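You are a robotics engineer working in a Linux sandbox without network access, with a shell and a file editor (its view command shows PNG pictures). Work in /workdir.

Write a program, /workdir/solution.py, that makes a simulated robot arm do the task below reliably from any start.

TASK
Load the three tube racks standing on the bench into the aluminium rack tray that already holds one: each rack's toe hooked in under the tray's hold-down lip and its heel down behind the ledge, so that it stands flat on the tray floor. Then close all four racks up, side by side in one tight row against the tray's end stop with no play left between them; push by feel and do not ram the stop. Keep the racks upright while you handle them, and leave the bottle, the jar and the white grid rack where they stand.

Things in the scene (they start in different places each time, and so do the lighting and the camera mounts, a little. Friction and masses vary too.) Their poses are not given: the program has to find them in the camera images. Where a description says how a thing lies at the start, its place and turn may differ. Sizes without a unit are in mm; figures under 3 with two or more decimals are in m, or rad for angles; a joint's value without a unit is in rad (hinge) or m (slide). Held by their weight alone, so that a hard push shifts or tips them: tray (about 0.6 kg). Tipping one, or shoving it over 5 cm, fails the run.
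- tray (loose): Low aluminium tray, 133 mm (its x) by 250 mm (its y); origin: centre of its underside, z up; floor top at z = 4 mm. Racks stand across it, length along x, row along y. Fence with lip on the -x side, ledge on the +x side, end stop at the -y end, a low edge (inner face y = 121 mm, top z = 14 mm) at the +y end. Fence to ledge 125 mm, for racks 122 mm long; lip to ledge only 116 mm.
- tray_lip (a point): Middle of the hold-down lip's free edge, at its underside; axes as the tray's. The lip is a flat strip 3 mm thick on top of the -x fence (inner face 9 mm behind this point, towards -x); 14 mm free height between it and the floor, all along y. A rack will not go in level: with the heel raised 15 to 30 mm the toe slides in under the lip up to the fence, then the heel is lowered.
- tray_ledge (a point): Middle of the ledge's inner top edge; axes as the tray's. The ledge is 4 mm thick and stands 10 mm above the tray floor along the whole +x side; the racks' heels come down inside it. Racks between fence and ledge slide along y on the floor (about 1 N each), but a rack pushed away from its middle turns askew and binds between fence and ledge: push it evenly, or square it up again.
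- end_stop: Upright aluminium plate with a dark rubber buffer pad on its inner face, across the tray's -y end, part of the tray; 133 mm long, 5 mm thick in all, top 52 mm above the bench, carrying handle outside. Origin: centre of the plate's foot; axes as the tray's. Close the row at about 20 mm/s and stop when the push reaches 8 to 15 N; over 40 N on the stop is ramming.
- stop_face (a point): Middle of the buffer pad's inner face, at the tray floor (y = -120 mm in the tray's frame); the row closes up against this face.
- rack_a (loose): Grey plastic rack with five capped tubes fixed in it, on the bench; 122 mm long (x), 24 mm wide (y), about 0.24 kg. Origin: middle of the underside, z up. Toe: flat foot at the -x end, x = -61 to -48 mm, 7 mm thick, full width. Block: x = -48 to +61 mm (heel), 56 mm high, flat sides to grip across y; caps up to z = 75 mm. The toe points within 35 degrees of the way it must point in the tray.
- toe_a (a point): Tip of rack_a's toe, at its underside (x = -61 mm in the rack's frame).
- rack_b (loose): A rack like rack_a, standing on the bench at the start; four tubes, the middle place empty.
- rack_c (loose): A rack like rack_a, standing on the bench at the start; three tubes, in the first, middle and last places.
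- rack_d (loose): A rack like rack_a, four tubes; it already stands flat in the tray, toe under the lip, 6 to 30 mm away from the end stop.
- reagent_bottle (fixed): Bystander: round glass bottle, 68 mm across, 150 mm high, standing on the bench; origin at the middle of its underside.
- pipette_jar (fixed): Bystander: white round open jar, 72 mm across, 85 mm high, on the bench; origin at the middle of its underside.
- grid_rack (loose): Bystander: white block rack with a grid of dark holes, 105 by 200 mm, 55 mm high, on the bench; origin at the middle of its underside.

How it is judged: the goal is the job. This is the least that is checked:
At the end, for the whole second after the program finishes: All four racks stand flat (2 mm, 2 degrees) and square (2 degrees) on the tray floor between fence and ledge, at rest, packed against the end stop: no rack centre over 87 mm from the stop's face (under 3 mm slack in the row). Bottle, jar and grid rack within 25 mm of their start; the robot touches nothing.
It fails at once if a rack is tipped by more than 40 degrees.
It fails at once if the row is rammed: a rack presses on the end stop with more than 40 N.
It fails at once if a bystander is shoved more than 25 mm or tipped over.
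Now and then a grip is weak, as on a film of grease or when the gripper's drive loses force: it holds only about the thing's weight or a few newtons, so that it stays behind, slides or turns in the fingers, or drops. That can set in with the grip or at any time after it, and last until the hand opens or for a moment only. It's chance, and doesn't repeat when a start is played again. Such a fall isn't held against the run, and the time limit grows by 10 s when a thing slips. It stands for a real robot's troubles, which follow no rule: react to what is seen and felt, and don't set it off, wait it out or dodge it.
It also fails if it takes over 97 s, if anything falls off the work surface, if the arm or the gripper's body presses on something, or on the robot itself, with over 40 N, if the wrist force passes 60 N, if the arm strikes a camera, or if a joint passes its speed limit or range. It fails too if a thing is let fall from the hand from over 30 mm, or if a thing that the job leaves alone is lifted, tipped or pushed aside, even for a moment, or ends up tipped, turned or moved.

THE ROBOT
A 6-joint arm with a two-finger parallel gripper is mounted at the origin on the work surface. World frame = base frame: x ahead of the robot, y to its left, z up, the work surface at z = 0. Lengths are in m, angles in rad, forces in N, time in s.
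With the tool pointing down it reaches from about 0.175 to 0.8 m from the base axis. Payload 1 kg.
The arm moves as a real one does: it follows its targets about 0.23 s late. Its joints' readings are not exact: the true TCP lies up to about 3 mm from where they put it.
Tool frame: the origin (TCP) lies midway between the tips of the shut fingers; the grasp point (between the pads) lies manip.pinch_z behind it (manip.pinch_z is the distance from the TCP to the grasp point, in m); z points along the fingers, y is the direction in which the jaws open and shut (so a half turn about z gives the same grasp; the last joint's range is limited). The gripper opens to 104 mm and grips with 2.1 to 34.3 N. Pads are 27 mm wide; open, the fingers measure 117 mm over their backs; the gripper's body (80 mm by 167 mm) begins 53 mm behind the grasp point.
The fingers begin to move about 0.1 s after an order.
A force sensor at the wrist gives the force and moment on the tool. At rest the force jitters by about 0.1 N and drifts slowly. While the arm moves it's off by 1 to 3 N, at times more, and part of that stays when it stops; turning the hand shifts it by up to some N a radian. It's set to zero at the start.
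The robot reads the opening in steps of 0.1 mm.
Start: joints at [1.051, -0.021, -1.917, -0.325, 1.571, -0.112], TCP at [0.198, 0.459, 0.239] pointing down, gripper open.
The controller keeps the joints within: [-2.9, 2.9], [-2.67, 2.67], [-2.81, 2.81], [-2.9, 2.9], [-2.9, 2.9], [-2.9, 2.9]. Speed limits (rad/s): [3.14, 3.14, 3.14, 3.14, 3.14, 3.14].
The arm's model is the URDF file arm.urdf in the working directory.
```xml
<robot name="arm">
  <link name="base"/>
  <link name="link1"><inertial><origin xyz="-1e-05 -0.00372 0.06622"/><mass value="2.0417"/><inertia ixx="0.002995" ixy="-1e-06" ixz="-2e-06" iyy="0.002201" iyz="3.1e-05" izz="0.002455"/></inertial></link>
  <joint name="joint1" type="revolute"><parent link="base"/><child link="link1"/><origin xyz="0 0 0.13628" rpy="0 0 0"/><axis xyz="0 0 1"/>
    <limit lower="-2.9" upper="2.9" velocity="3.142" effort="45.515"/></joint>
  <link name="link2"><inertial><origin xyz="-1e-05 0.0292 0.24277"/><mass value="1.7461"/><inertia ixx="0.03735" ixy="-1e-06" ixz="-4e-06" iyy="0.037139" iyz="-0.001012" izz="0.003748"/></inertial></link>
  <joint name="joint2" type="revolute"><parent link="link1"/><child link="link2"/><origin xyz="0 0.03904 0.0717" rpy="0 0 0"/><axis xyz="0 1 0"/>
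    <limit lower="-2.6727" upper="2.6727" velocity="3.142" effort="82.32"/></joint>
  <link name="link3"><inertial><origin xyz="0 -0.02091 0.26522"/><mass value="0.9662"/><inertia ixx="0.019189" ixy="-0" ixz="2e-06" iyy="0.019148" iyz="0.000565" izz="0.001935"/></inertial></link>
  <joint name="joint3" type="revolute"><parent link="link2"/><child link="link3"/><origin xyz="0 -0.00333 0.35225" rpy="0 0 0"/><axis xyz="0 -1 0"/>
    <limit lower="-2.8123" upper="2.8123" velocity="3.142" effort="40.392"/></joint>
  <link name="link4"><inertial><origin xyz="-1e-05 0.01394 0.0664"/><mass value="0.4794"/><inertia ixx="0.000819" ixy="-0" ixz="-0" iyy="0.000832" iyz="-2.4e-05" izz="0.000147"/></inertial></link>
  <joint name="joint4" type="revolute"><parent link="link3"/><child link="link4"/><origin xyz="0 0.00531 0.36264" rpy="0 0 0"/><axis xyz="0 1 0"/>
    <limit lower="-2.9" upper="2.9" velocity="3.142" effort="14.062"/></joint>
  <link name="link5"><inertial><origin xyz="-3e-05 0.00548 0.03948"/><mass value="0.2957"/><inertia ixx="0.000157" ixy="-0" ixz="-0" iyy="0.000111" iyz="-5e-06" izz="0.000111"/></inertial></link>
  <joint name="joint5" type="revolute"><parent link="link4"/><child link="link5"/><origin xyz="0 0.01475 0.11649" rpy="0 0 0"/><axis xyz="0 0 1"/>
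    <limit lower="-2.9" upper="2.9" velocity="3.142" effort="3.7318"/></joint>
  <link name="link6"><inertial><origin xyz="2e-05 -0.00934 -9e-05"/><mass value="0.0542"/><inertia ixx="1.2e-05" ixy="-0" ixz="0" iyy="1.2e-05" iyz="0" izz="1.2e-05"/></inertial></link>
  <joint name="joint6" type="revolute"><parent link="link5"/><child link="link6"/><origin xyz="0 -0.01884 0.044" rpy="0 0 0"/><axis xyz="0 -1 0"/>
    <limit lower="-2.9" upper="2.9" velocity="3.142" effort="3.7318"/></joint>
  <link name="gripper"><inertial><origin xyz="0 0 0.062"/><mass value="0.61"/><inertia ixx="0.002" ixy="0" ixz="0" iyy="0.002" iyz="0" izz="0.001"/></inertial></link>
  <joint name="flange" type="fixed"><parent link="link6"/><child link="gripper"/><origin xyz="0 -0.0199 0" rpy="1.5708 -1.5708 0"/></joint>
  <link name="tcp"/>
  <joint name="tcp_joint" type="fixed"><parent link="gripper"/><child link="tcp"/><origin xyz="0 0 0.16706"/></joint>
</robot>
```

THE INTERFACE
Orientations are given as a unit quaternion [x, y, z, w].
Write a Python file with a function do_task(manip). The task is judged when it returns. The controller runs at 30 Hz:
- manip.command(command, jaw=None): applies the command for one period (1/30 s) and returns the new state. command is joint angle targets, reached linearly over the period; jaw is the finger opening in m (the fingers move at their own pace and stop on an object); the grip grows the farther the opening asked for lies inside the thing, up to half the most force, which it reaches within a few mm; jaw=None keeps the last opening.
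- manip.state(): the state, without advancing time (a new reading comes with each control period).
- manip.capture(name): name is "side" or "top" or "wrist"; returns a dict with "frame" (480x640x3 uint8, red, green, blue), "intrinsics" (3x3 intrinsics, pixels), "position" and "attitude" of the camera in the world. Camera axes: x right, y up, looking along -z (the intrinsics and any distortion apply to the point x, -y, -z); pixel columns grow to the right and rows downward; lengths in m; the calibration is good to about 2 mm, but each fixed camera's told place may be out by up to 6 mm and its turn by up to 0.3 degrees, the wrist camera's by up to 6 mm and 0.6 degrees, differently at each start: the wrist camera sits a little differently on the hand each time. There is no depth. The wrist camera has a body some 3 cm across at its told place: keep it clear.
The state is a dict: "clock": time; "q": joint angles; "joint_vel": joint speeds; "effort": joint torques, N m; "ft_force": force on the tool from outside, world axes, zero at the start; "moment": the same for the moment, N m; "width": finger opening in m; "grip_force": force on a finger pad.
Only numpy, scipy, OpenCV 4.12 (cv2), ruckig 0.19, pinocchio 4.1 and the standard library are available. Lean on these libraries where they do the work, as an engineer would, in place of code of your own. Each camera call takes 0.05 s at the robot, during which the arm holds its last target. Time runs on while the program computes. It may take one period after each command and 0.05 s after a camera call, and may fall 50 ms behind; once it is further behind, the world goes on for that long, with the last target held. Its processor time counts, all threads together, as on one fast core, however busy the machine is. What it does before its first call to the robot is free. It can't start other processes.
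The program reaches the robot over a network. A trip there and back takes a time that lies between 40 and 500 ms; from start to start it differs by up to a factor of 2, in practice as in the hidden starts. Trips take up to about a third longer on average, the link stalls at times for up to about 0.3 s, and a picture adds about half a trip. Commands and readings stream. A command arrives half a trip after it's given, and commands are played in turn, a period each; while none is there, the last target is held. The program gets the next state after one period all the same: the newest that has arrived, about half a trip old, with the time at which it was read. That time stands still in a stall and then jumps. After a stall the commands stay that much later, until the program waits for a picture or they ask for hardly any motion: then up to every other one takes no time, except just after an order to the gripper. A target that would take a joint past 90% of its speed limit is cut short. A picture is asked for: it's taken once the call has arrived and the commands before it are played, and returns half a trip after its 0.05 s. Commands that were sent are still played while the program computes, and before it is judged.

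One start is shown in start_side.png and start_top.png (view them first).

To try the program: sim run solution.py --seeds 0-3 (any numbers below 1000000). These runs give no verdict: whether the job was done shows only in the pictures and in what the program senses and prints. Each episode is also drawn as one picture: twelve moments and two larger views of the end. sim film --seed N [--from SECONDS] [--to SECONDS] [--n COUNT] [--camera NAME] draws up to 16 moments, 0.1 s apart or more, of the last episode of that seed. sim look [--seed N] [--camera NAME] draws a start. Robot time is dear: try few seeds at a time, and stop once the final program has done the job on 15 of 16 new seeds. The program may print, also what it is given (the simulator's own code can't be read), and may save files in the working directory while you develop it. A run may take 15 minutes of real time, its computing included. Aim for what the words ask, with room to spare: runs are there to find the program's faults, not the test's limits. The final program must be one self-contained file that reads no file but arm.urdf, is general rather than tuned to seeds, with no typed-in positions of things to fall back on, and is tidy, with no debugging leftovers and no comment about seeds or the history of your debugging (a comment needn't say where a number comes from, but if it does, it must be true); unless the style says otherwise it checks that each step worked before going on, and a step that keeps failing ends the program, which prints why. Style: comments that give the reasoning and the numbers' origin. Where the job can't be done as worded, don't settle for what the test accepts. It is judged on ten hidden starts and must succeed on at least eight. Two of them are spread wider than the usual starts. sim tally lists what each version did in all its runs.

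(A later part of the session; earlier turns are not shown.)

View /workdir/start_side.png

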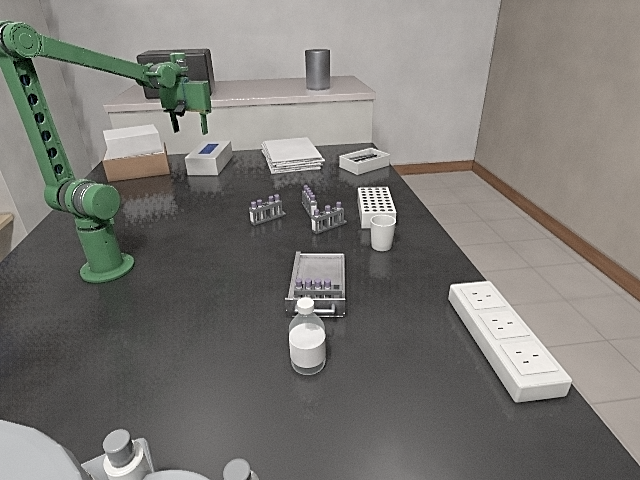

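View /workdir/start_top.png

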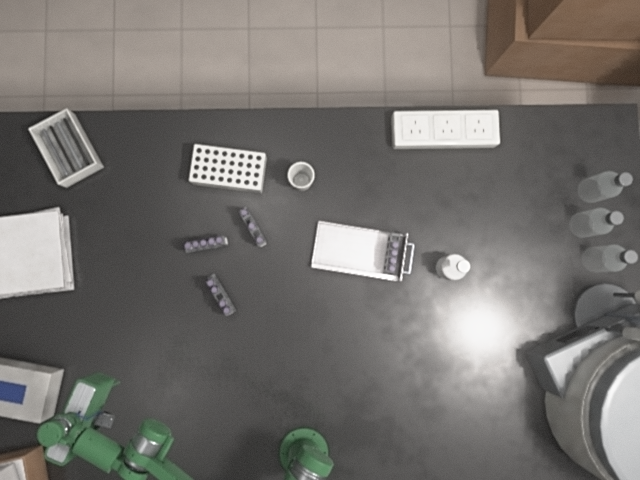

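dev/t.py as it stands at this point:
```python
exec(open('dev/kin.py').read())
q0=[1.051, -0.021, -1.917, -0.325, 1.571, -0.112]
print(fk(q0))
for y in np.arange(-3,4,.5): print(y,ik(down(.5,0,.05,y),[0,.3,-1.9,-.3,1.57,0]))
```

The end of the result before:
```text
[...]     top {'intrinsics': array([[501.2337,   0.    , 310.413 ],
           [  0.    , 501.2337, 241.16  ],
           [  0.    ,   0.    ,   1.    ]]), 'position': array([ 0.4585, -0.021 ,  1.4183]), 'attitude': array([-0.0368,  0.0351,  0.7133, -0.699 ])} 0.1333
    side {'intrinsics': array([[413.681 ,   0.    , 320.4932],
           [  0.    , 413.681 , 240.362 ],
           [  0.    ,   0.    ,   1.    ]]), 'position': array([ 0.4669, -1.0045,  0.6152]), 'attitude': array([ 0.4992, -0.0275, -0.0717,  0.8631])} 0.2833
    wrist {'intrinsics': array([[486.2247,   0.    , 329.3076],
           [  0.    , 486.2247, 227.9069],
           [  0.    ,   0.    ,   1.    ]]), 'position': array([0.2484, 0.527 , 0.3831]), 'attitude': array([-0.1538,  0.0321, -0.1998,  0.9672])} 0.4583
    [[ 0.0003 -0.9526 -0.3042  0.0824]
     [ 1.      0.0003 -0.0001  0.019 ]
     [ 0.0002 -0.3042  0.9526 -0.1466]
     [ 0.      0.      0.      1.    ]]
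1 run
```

```bash
cd /workdir; cat > probe1.py <<'E'
exec(open('dev/kin.py').read())
import pickle,cv2
from scipy.spatial.transform import Rotation as R
def do_task(m):
    s=m.state();q=s['q'].copy();out=[];log=[]
    def cap(n,tag):
        c=m.capture(n);c['q']=m.state()['q'];c['width']=m.state()['width'];c['tag']=tag;out.append(c);return c
    def go(T,jaw=None,wait=18):
        nonlocal q
        g=ik(T,q);n=int(max(15,abs(g-q).max()*1.9/1.5*30))
        for i in range(1,n+wait+1):
            u=min(1,i/n);u=u**3*(10-15*u+6*u*u);c=q+(g-q)*u;s=m.command(c,jaw);log.append((c,s))
        q=g
    c=cap('top','top');cap('side','side');cap('wrist','w0')
    def bp(u,v,z):
        Rm=R.from_quat(c['attitude']).as_matrix()@np.diag([1,-1,-1]);d=Rm@np.linalg.solve(c['intrinsics'],[u,v,1]);return c['position']+d*(z-c['position'][2])/d[2]
    r=bp(290,262,.07);r2=bp(177,281,.07);t=bp(370,240,0);print(r,r2,t)
    go(down(r2[0],r2[1]-.1,.25,0));cap('wrist','hi')
    go(down(r2[0],r2[1],.12,0));cap('wrist','r2')
    go(down(r2[0],r2[1],.12,1.57));cap('wrist','r2b')
    go(down(r[0],r[1],.12,1.9));cap('wrist','r1');cap('side','s')
    go(down(r[0],r[1],.12,-1.2));cap('wrist','r1b')
    go(down(t[0],t[1],.25,.25));cap('wrist','thi')
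    go(down(t[0],t[1],.14,.25));cap('wrist','tmid');cap('side','s')
    go(down(t[0],t[1]+.03,.06,.25),.024);cap('wrist','tlow');cap('side','s')
    go(down(t[0],t[1],.14,1.82),0.0);cap('wrist','t90');cap('side','s')
    go(down(.45,-.45,.30,1.57),0.06);cap('side','near')
    go(down(.45,-.45,.30,0),0.04);cap('side','near')
    pickle.dump((out,log),open('data/p1.pkl','wb'))
E
sim run probe1.py --seeds 1; python3 -c "
import pickle,cv2,numpy as np
o,l=pickle.load(open('data/p1.pkl','rb'))
w=[c['frame'][...,::-1] for c in o if c['tag'] not in('top','side','s','w0')]
cv2.imwrite('m1.png',np.vstack([np.hstack(w[i:i+2]) for i in (0,2,4)]))
cv2.imwrite('m2.png',np.vstack([np.hstack(w[i:i+2]) for i in (6,8)]))
cv2.imwrite('m3.png',np.hstack([cv2.resize(x[60:300,100:340],None,fx=3,fy=3,interpolation=2) for x in w[-2:]]))
"
```

View /workdir/m1.png

View /workdir/m2.png

```text
seed 1: ran (27.27 s, 0.08 s of it while the program computed)
  peaks (forces smoothed over 0.04 s; joint_speed as a share of its limit): {'wrist_N': 2.8, 'joint_speed': 0.47}
  printed:
    [0.5409 0.037  0.07  ] [0.496  0.3412 0.07  ] [ 0.6031 -0.1885  0.    ]
seed 1 drawn, picture: /workdir/pics/film_2_1.png
1 run
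```

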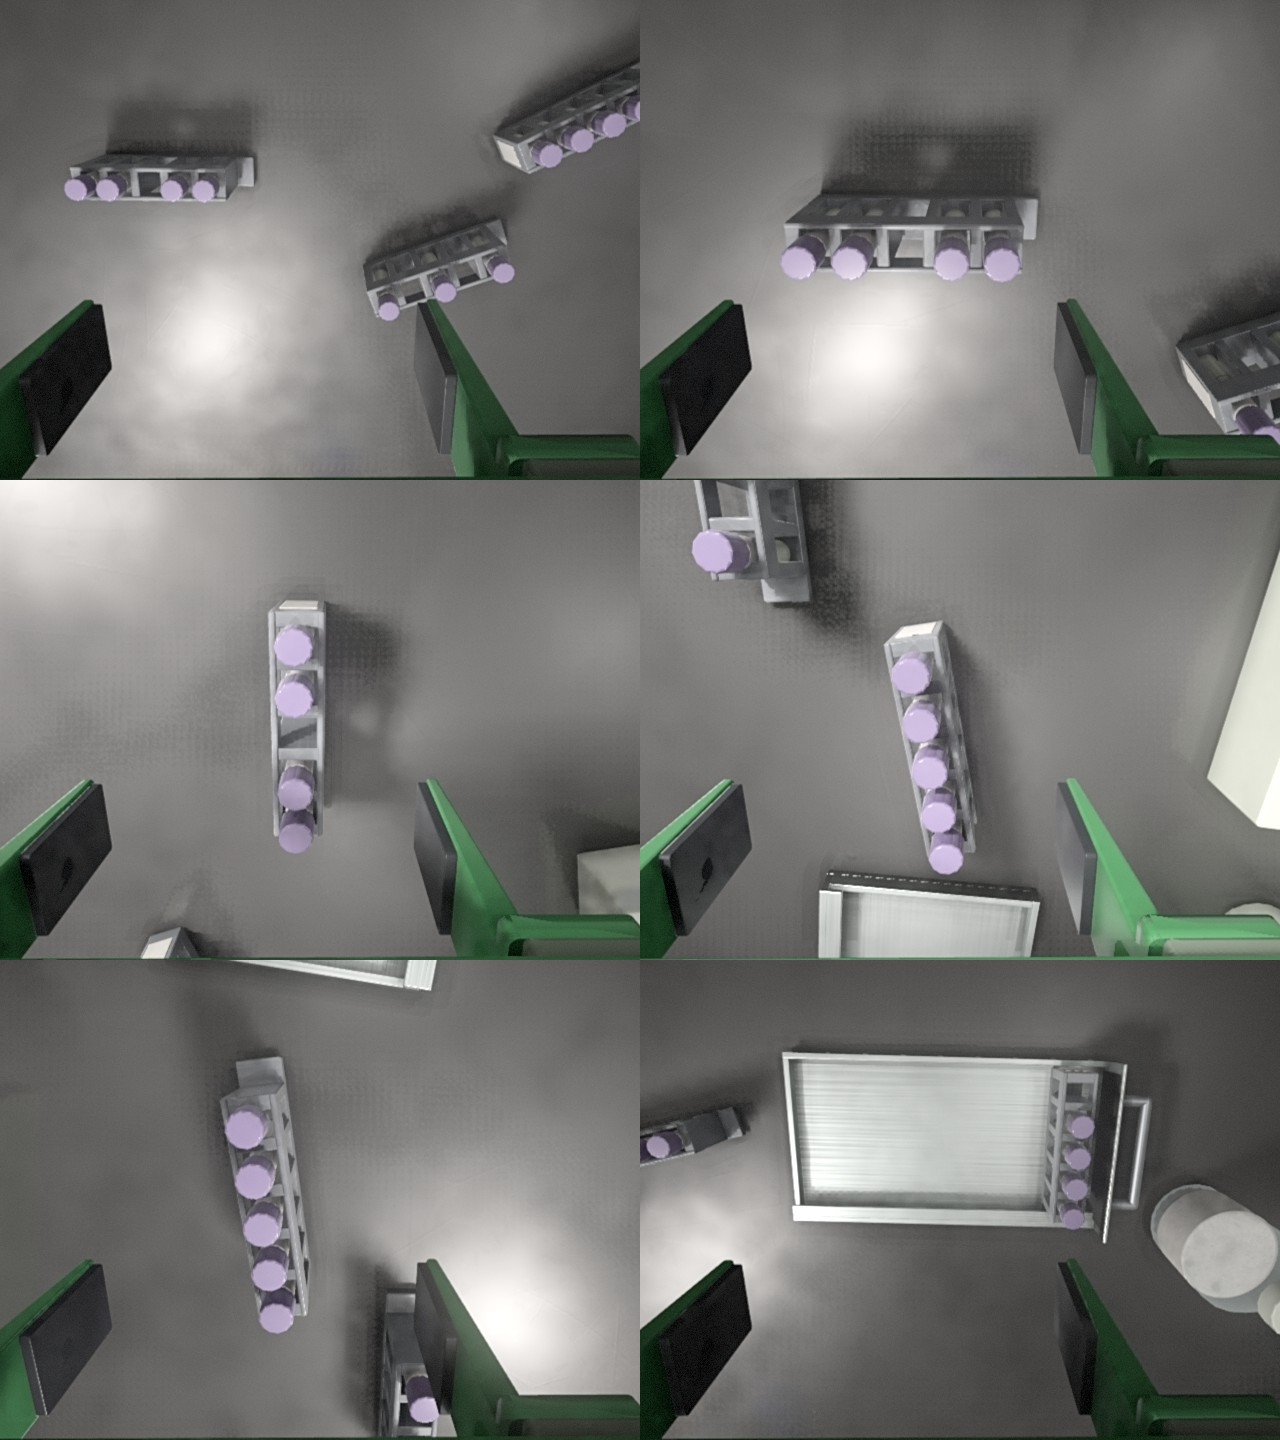

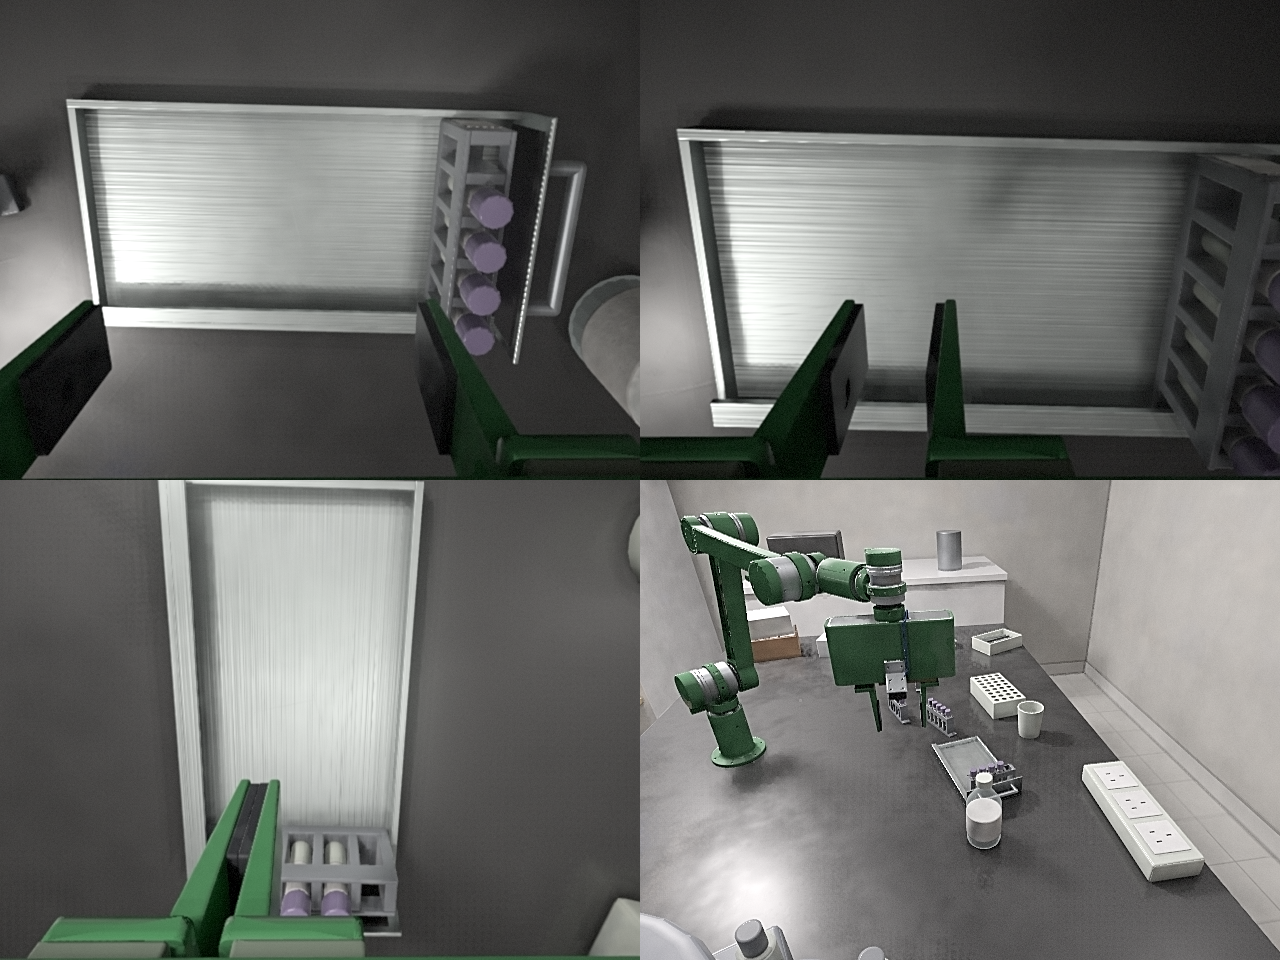

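```bash
cd /workdir; cat > dev/t.py <<'E'
exec(open('dev/kin.py').read())
import pickle,cv2
from scipy.spatial.transform import Rotation as R
o,l=pickle.load(open('data/p1.pkl','rb'))
z=lambda c,y0,y1,x0,x1,f:cv2.resize(c['frame'][y0:y1,x0:x1,::-1],None,fx=f,fy=f,interpolation=2)
cv2.imwrite('m1.png',np.vstack([np.hstack([z(o[-2],90,270,150,350,4),z(o[-1],90,270,150,350,4)]),z(o[0],170,330,110,510,4)]))
for c in o:
  if c['tag'] in('top','side','s','near'):continue
  T=np.eye(4);T[:3,:3]=R.from_quat(c['attitude']).as_matrix()@np.diag([1,-1,-1]);T[:3,3]=c['position']
  X=np.linalg.inv(fk(c['q']))@T;print(c['tag'],X[:3,3]*1e3,R.from_matrix(X[:3,:3]).as_rotvec(),c['width'])
for i in range(0,200,3):
  c,s=l[i];print(i,round(s['clock'],3),(fk(c)[:3,3]*1e3).round(1),((fk(s['q'])[:3,3]-fk(c)[:3,3])*1e3).round(2),s['ft_force'].round(2),s['moment'].round(3))
E
python3 dev/t.py
```

View /workdir/m1.png

```text
w0 [  82.3828   19.0328 -146.5946] [-0.2425 -0.2428  1.5568] 0.103694
hi [  82.2978   18.8691 -146.6125] [-0.2425 -0.2426  1.5565] 0.103694
r2 [  82.4454   19.0533 -146.953 ] [-0.2423 -0.2422  1.5568] 0.103694
r2b [  82.3848   19.0083 -146.5658] [-0.2423 -0.2428  1.5568] 0.103694
r1 [  82.4448   19.0714 -146.5799] [-0.2422 -0.2424  1.557 ] 0.103694
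r1b [  82.3762   19.0268 -146.5878] [-0.2425 -0.2427  1.5568] 0.103694
thi [  82.4207   18.9343 -146.5854] [-0.2421 -0.2428  1.5567] 0.103694
tmid [  82.4658   19.0029 -146.8958] [-0.2424 -0.2425  1.5568] 0.103694
tlow [  82.4232   19.0292 -146.7747] [-0.2424 -0.2426  1.5568] 0.024047
t90 [  82.2674   18.9608 -146.5288] [-0.2423 -0.2428  1.5571] 0.00041699999999999994
0 0.492 [198. 458. 237.] [-0.18  0.06  0.01] [-0.02 -0.16 -0.15] [ 0.001 -0.003 -0.006]
3 0.592 [207.7 455.3 237.4] [-9.87  2.74 -0.45] [-0.12 -0.02  0.  ] [-0.007  0.001 -0.003]
6 0.683 [240.9 444.5 238.9] [-42.95  13.58  -1.88] [ 0.13  0.24 -0.26] [-0.005  0.012  0.005]
9 0.792 [296.7 420.2 241.4] [-94.53  37.04  -3.9 ] [-1.11  0.68 -0.04] [0.038 0.088 0.008]
12 0.892 [363.2 379.6 244.3] [-141.67   71.7    -6.03] [-1.43  0.23  0.01] [0.035 0.088 0.001]
15 0.992 [423.9 328.5 246.8] [-164.89  109.09   -7.  ] [-0.95  0.35  0.3 ] [0.058 0.074 0.008]
18 1.092 [467.1 280.7 248.7] [-155.58  131.71   -6.53] [-2.45  1.78  0.14] [0.055 0.014 0.001]
21 1.192 [489.7 250.5 249.7] [-121.73  125.84   -5.14] [-0.79  0.53 -1.15] [ 0.036 -0.032 -0.004]
24 1.292 [495.8 241.3 250. ] [-75.88  90.8   -3.27] [-0.17  0.08  1.93] [ 0.025 -0.045  0.004]
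27 1.392 [496.  241.2 250. ] [-37.93  49.72  -1.75] [ 1.83  0.09 -0.44] [-0.068 -0.087 -0.009]
30 1.467 [496.  241.2 250. ] [-20.64  27.94  -1.05] [ 0.91  0.16 -1.06] [-0.087 -0.07  -0.002]
33 1.592 [496.  241.2 250. ] [-6.65  8.61 -0.42] [-0.84  0.66 -0.66] [-0.048 -0.027  0.004]
36 1.683 [496.  241.2 250. ] [-2.88  3.45 -0.2 ] [-0.68 -0.13 -0.09] [-0.031 -0.019 -0.002]
39 1.792 [496.  241.2 250. ] [-1.2   1.31 -0.09] [-1.15  0.39  0.08] [-0.027 -0.    -0.   ]
42 1.892 [496.  241.2 250. ] [-0.65  0.7  -0.06] [-0.75  0.08  0.11] [-0.025  0.004 -0.   ]
45 2.175 [496.5 243.1 247.7] [-0.78 -1.74  2.27] [-0.64  0.33  0.08] [-0.014 -0.     0.003]
48 2.267 [500.6 262.8 224. ] [ -4.85 -21.46  25.96] [-0.6   0.04  0.09] [-0.014 -0.013 -0.01 ]
51 2.375 [502.9 298.6 178.6] [ -5.86 -56.05  69.83] [-0.73 -0.1   1.02] [-0.055  0.014  0.009]
54 2.475 [498.9 329.6 136.5] [  1.73 -76.58 100.84] [-0.62 -0.9   0.63] [-0.077  0.01   0.009]
57 2.575 [496.  340.9 120.4] [  8.79 -65.29  90.55] [0.   1.37 0.2 ] [-0.035 -0.029 -0.001]
60 2.675 [496.  341.2 120. ] [  8.34 -39.39  55.66] [0.41 0.2  1.04] [ 0.008 -0.03  -0.003]
63 2.775 [496.  341.2 120. ] [  3.11 -16.41  27.29] [-2.28  2.18  0.34] [ 0.169  0.086 -0.003]
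66 2.875 [496.  341.2 120. ] [ 0.99 -5.78 12.36] [-1.12  1.75 -0.7 ] [0.082 0.023 0.003]
69 2.975 [496.  341.2 120. ] [ 0.47 -1.55  5.94] [-1.24  0.27 -0.33] [-0.004 -0.002  0.003]
72 3.075 [496.  341.2 120. ] [ 0.4  -0.23  3.09] [-0.74  0.08 -0.04] [-0.021 -0.004  0.003]
75 3.175 [496.  341.2 120. ] [ 0.65 -0.43  1.72] [-0.46  0.07 -0.  ] [-0.012  0.008 -0.003]
78 3.442 [496.  341.2 120. ] [ 0.39 -0.32  0.4 ] [-0.69  0.13  0.24] [-0.016 -0.013  0.001]
81 3.542 [496.  341.2 120. ] [ 0.25 -0.21  0.21] [-0.66  0.24 -0.27] [-0.017 -0.002  0.006]
84 3.65 [496.  341.2 120. ] [ 0.14 -0.13  0.11] [-0.54  0.27 -0.17] [-0.01  -0.004 -0.002]
87 3.742 [496.  341.2 120. ] [ 0.1  -0.08  0.08] [-0.31  0.39 -0.1 ] [-0.018 -0.007  0.009]
90 3.842 [496.  341.2 120. ] [ 0.07 -0.06  0.04] [-0.69  0.35 -0.18] [-0.013 -0.003  0.002]
93 3.95 [496.  341.2 120. ] [ 0.04 -0.02  0.03] [-0.99 -0.09 -0.66] [-0.012 -0.008  0.002]
96 4.05 [496.  341.2 120. ] [ 0.03 -0.03 -0.  ] [-0.53  0.57  0.08] [-0.019 -0.01  -0.003]
99 4.15 [496.  341.2 120. ] [ 0.02 -0.01  0.02] [-0.27 -0.14  0.36] [-0.013  0.003 -0.01 ]
102 4.242 [496.  341.2 120. ] [0.02 0.   0.02] [-0.37 -0.04 -0.16] [-0.016 -0.012  0.002]
105 4.342 [496.  341.2 120. ] [ 0.01 -0.    0.  ] [-0.26 -0.18  0.35] [ 0.001  0.005 -0.002]
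108 4.45 [496.  341.2 120. ] [ 0.01 -0.01  0.01] [-0.54 -0.15  0.53] [-0.013  0.007  0.005]
111 4.55 [496.  341.2 120. ] [ 0.02 -0.01  0.02] [0.94 0.22 0.75] [-0.008 -0.008  0.004]
114 4.65 [496.  341.2 120. ] [ 0.02 -0.01  0.01] [ 0.7  -0.68  0.33] [-0.009 -0.001 -0.002]
117 4.742 [496.  341.2 120. ] [0.01 0.01 0.02] [0.77 0.08 0.15] [-0.013 -0.006  0.002]
120 4.85 [496.  341.2 120. ] [-0.15  0.29  0.02] [0.58 0.1  0.31] [-0.008  0.003 -0.001]
123 4.95 [496.  341.2 120. ] [-0.32  0.56  0.01] [-0.41 -0.6  -0.24] [-0.006 -0.01  -0.002]
126 5.05 [496.  341.2 120. ] [-0.35  0.64  0.  ] [-0.66  0.08 -0.04] [0.003 0.006 0.005]
129 5.15 [496.  341.2 120. ] [-0.33  0.62  0.02] [ 0.28 -0.    0.43] [-0.    -0.001  0.003]
132 5.242 [496.  341.2 120. ] [-0.34  0.62  0.02] [ 0.25  0.86 -0.51] [-0.008  0.003  0.001]
135 5.342 [496.  341.2 120. ] [-0.35  0.62  0.01] [-0.04 -0.05  0.01] [-0.003  0.012  0.001]
138 5.442 [496.  341.2 120. ] [-0.33  0.64  0.04] [0.35 0.11 0.13] [ 0.002 -0.005  0.003]
141 5.55 [496.  341.2 120. ] [-0.27  0.49 -0.  ] [0.51 0.26 0.14] [ 0.003  0.008 -0.006]
144 5.642 [496.  341.2 120. ] [-0.2   0.34 -0.01] [ 0.26  0.36 -0.15] [-0.002 -0.003  0.005]
147 5.75 [496.  341.2 120. ] [-0.13  0.23  0.  ] [0.19 0.55 0.03] [0.008 0.007 0.   ]
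150 5.85 [496.  341.2 120. ] [-0.09  0.19  0.02] [0.1  0.28 0.1 ] [0.008 0.009 0.003]
153 5.95 [496.  341.2 120. ] [-0.06  0.13 -0.  ] [-0.04  0.37 -0.05] [-0.     0.006 -0.004]
156 6.225 [496.8 339.2 120. ] [-0.91  2.02 -0.  ] [0.13 0.39 0.12] [-0.003  0.008  0.003]
159 6.325 [501.8 327.7 120.1] [-5.9  13.52 -0.12] [0.07 0.3  0.09] [ 0.002 -0.001  0.003]
162 6.417 [511.8 302.3 120.3] [-15.82  38.35  -0.64] [-0.02  0.83  0.33] [ 0.028  0.019 -0.004]
165 6.525 [524.6 263.3 120.6] [-26.04  70.72  -2.17] [ 0.25  0.7  -0.11] [ 0.047  0.032 -0.005]
168 6.617 [536.2 214.4 120.8] [-31.81 105.56  -2.32] [-0.27  1.73 -0.68] [ 0.053  0.021 -0.009]
171 6.725 [543.7 162.1 120.8] [-28.38 128.8   -2.07] [-0.42 -0.29  0.85] [ 0.054  0.012 -0.013]
174 6.825 [546.1 113.6 120.6] [-19.01 138.97  -1.62] [-0.17  0.93 -1.73] [ 0.022 -0.007 -0.003]
177 6.925 [544.9  75.1 120.4] [ -7.78 133.23  -1.17] [-1.53  1.42 -0.23] [ 0.007 -0.012 -0.002]
180 7.025 [542.6  50.2 120.1] [  1.11 111.25  -0.89] [0.06 0.51 0.34] [ 0.    -0.008 -0.001]
183 7.117 [541.1  38.9 120. ] [ 5.38 79.74 -0.85] [-0.62  2.27  0.94] [-0.009  0.008 -0.006]
186 7.225 [540.9  37.  120. ] [ 4.76 43.57 -1.08] [-0.07 -0.83 -1.47] [-0.036  0.002 -0.006]
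189 7.325 [540.9  37.  120. ] [ 2.84 20.08 -1.3 ] [-0.29 -0.98  0.22] [-0.054  0.02  -0.011]
192 7.417 [540.9  37.  120. ] [ 1.43  8.01 -1.4 ] [ 0.08 -0.11 -0.21] [-0.038  0.006  0.007]
195 7.525 [540.9  37.  120. ] [ 0.54  2.12 -1.16] [-0.11  0.17 -0.12] [-0.012  0.008 -0.003]
198 7.625 [540.9  37.  120. ] [ 0.22  0.55 -0.72] [ 0.3   0.61 -0.22] [-0.01   0.002 -0.012]
```

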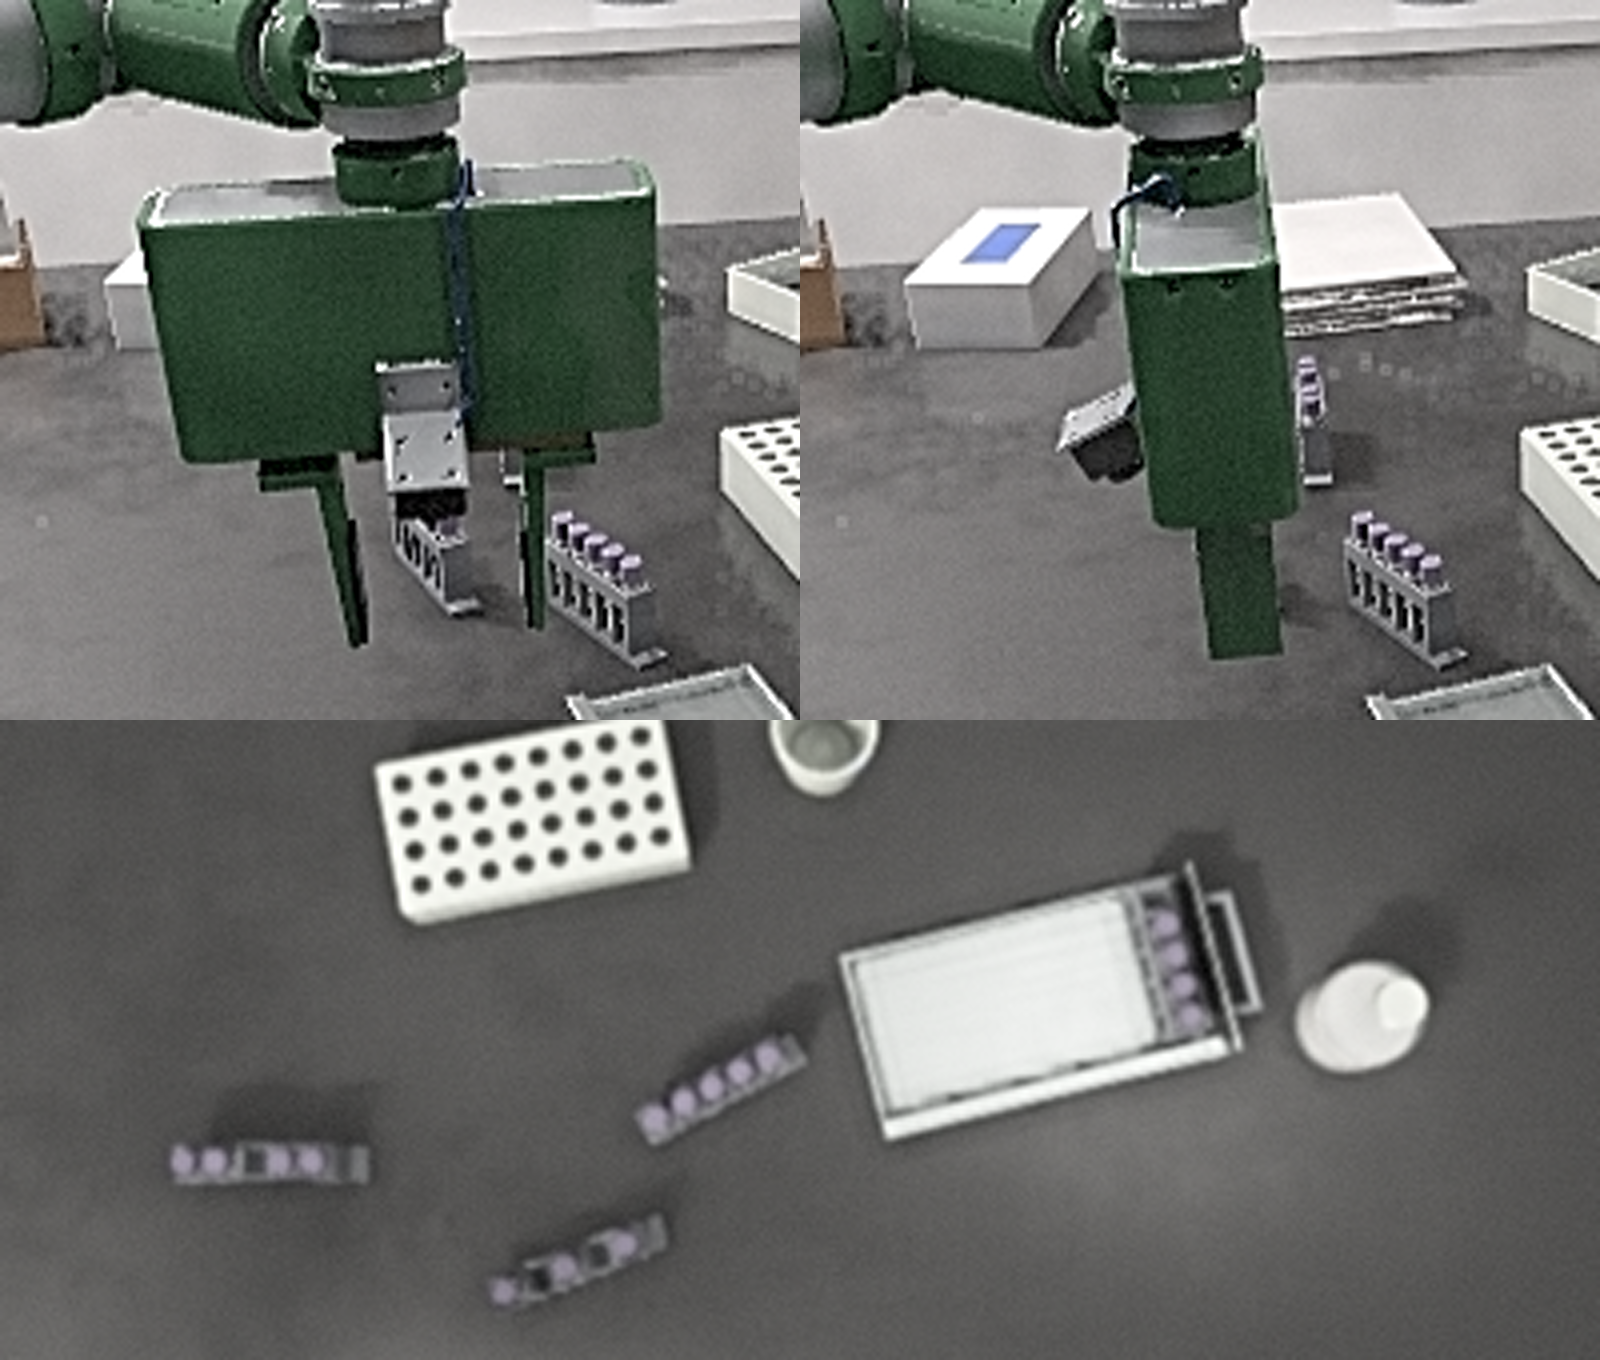

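```bash
cd /workdir; cat > dev/t.py <<'E'
exec(open('dev/kin.py').read())
import pickle,cv2
o,l=pickle.load(open('data/p1.pkl','rb'));d={c['tag']:c for c in o}
z=lambda c,y0,y1,x0,x1,f:cv2.resize(c['frame'][y0:y1,x0:x1,::-1],None,fx=f,fy=f,interpolation=2)
cv2.imwrite('m1.png',np.vstack([np.hstack([z(d['r2b'],100,400,240,360,4),z(d['r1'],110,410,230,350,4),z(d['r1b'],80,380,205,325,4)]),z(d['r2'],175,300,100,460,4)]))
cv2.imwrite('m2.png',np.vstack([z(d['tmid'],80,380,40,600,3),z(d['r2b'],280,480,0,560,3)]))
E
python3 dev/t.py
```

View /workdir/m1.png

View /workdir/m2.png

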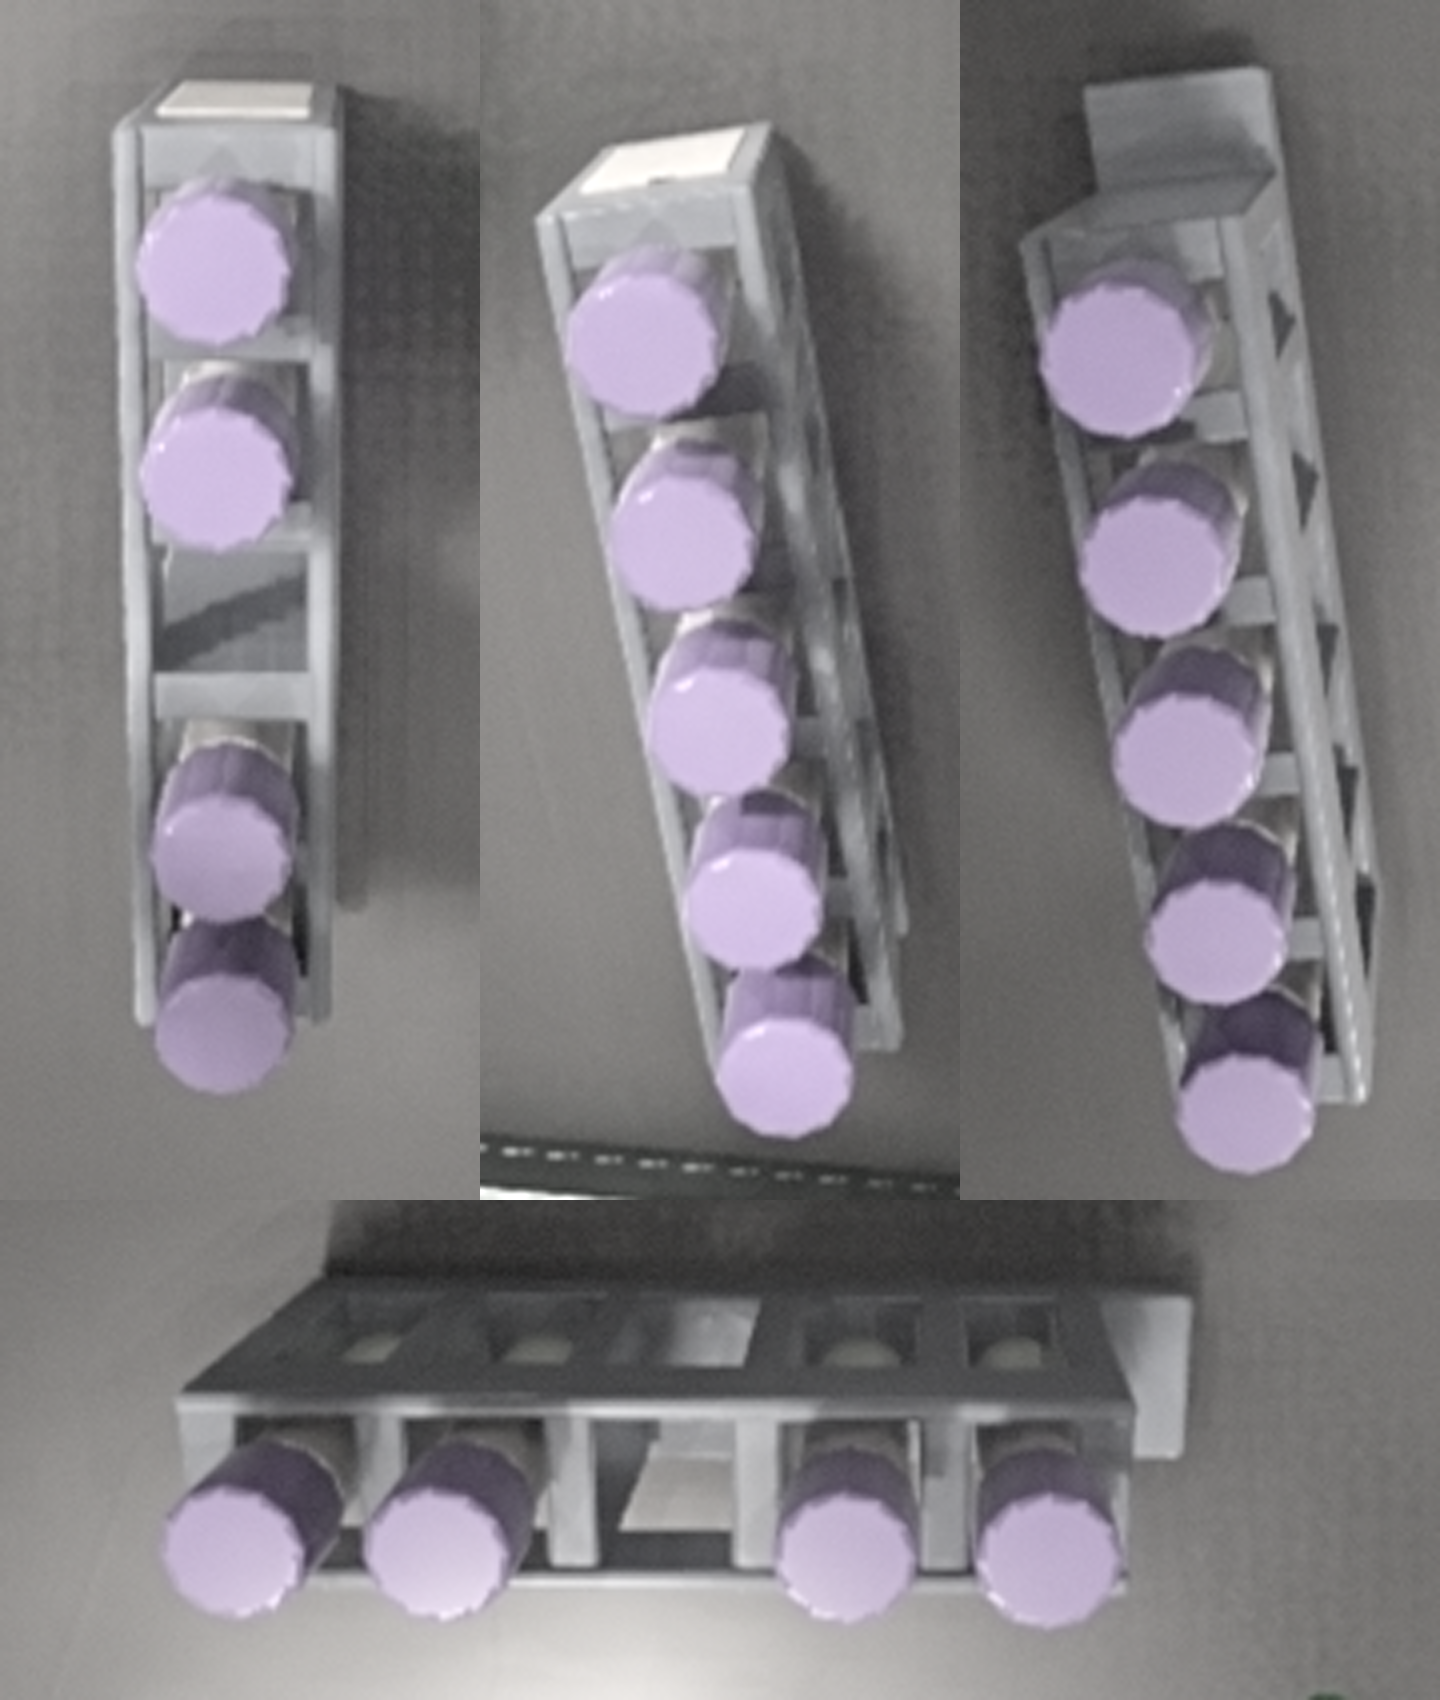

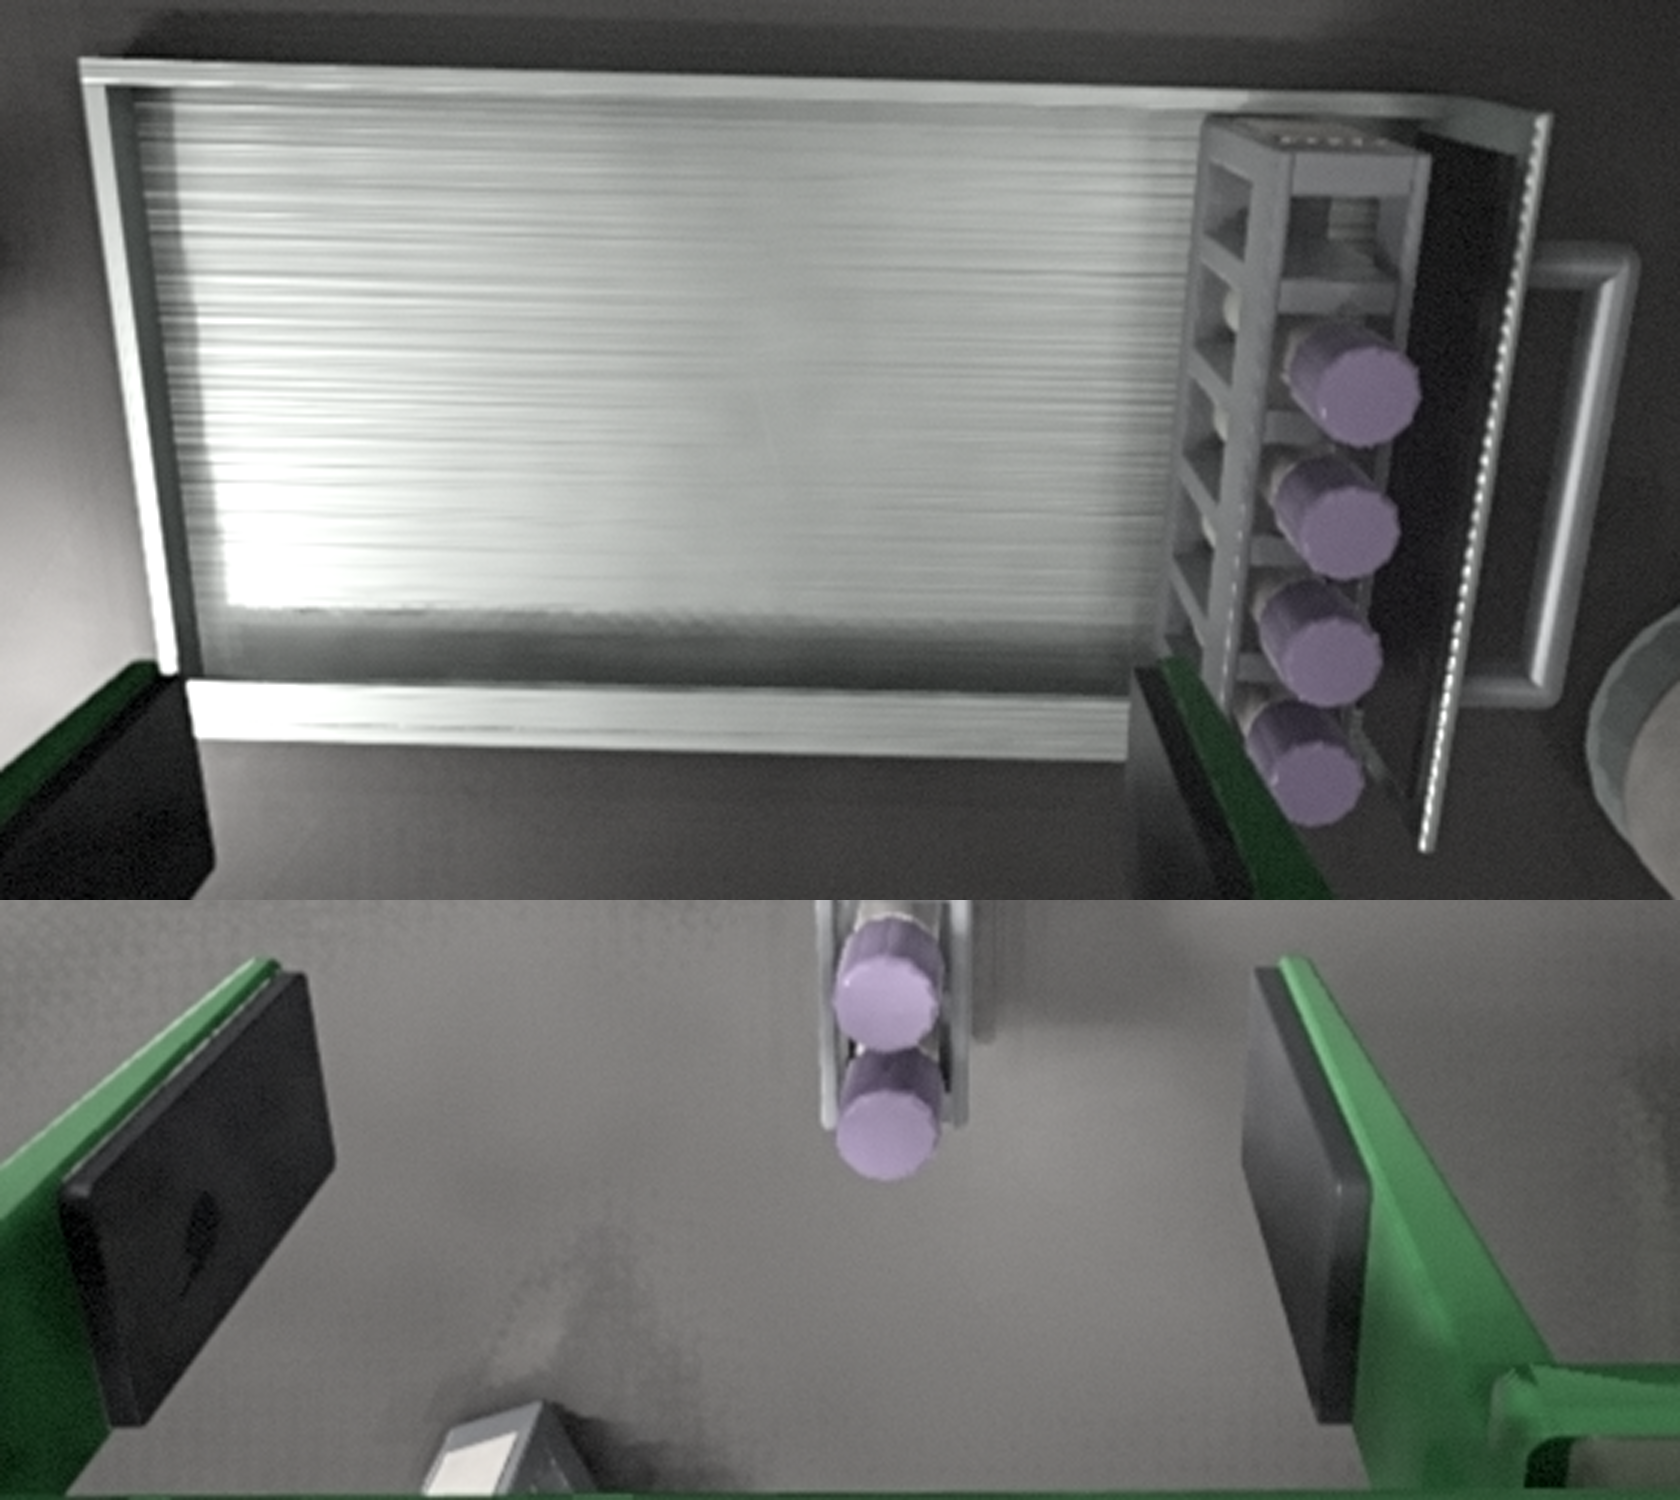

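```bash
cd /workdir; cat > dev/t.py <<'E'
exec(open('dev/kin.py').read())
import pickle,cv2
o,l=pickle.load(open('data/p1.pkl','rb'));d={c['tag']:c for c in o}
def P(c):
    f=c['frame'].astype(np.float32);return np.clip(((f[...,0]+f[...,2])/2-f[...,1])*5+40,0,255).astype(np.uint8)
z=lambda c,y0,y1,x0,x1,f:cv2.resize(P(c)[y0:y1,x0:x1],None,fx=f,fy=f,interpolation=2)
cv2.imwrite('m1.png',np.vstack([np.hstack([z(d['r2b'],100,400,240,360,3),z(d['r1'],110,410,230,350,3),z(d['r1b'],80,380,205,325,3),z(d['tmid'],100,400,430,550,3)]),z(d['top'],160,330,0,480,3)]))
E
python3 dev/t.py
```

View /workdir/m1.png

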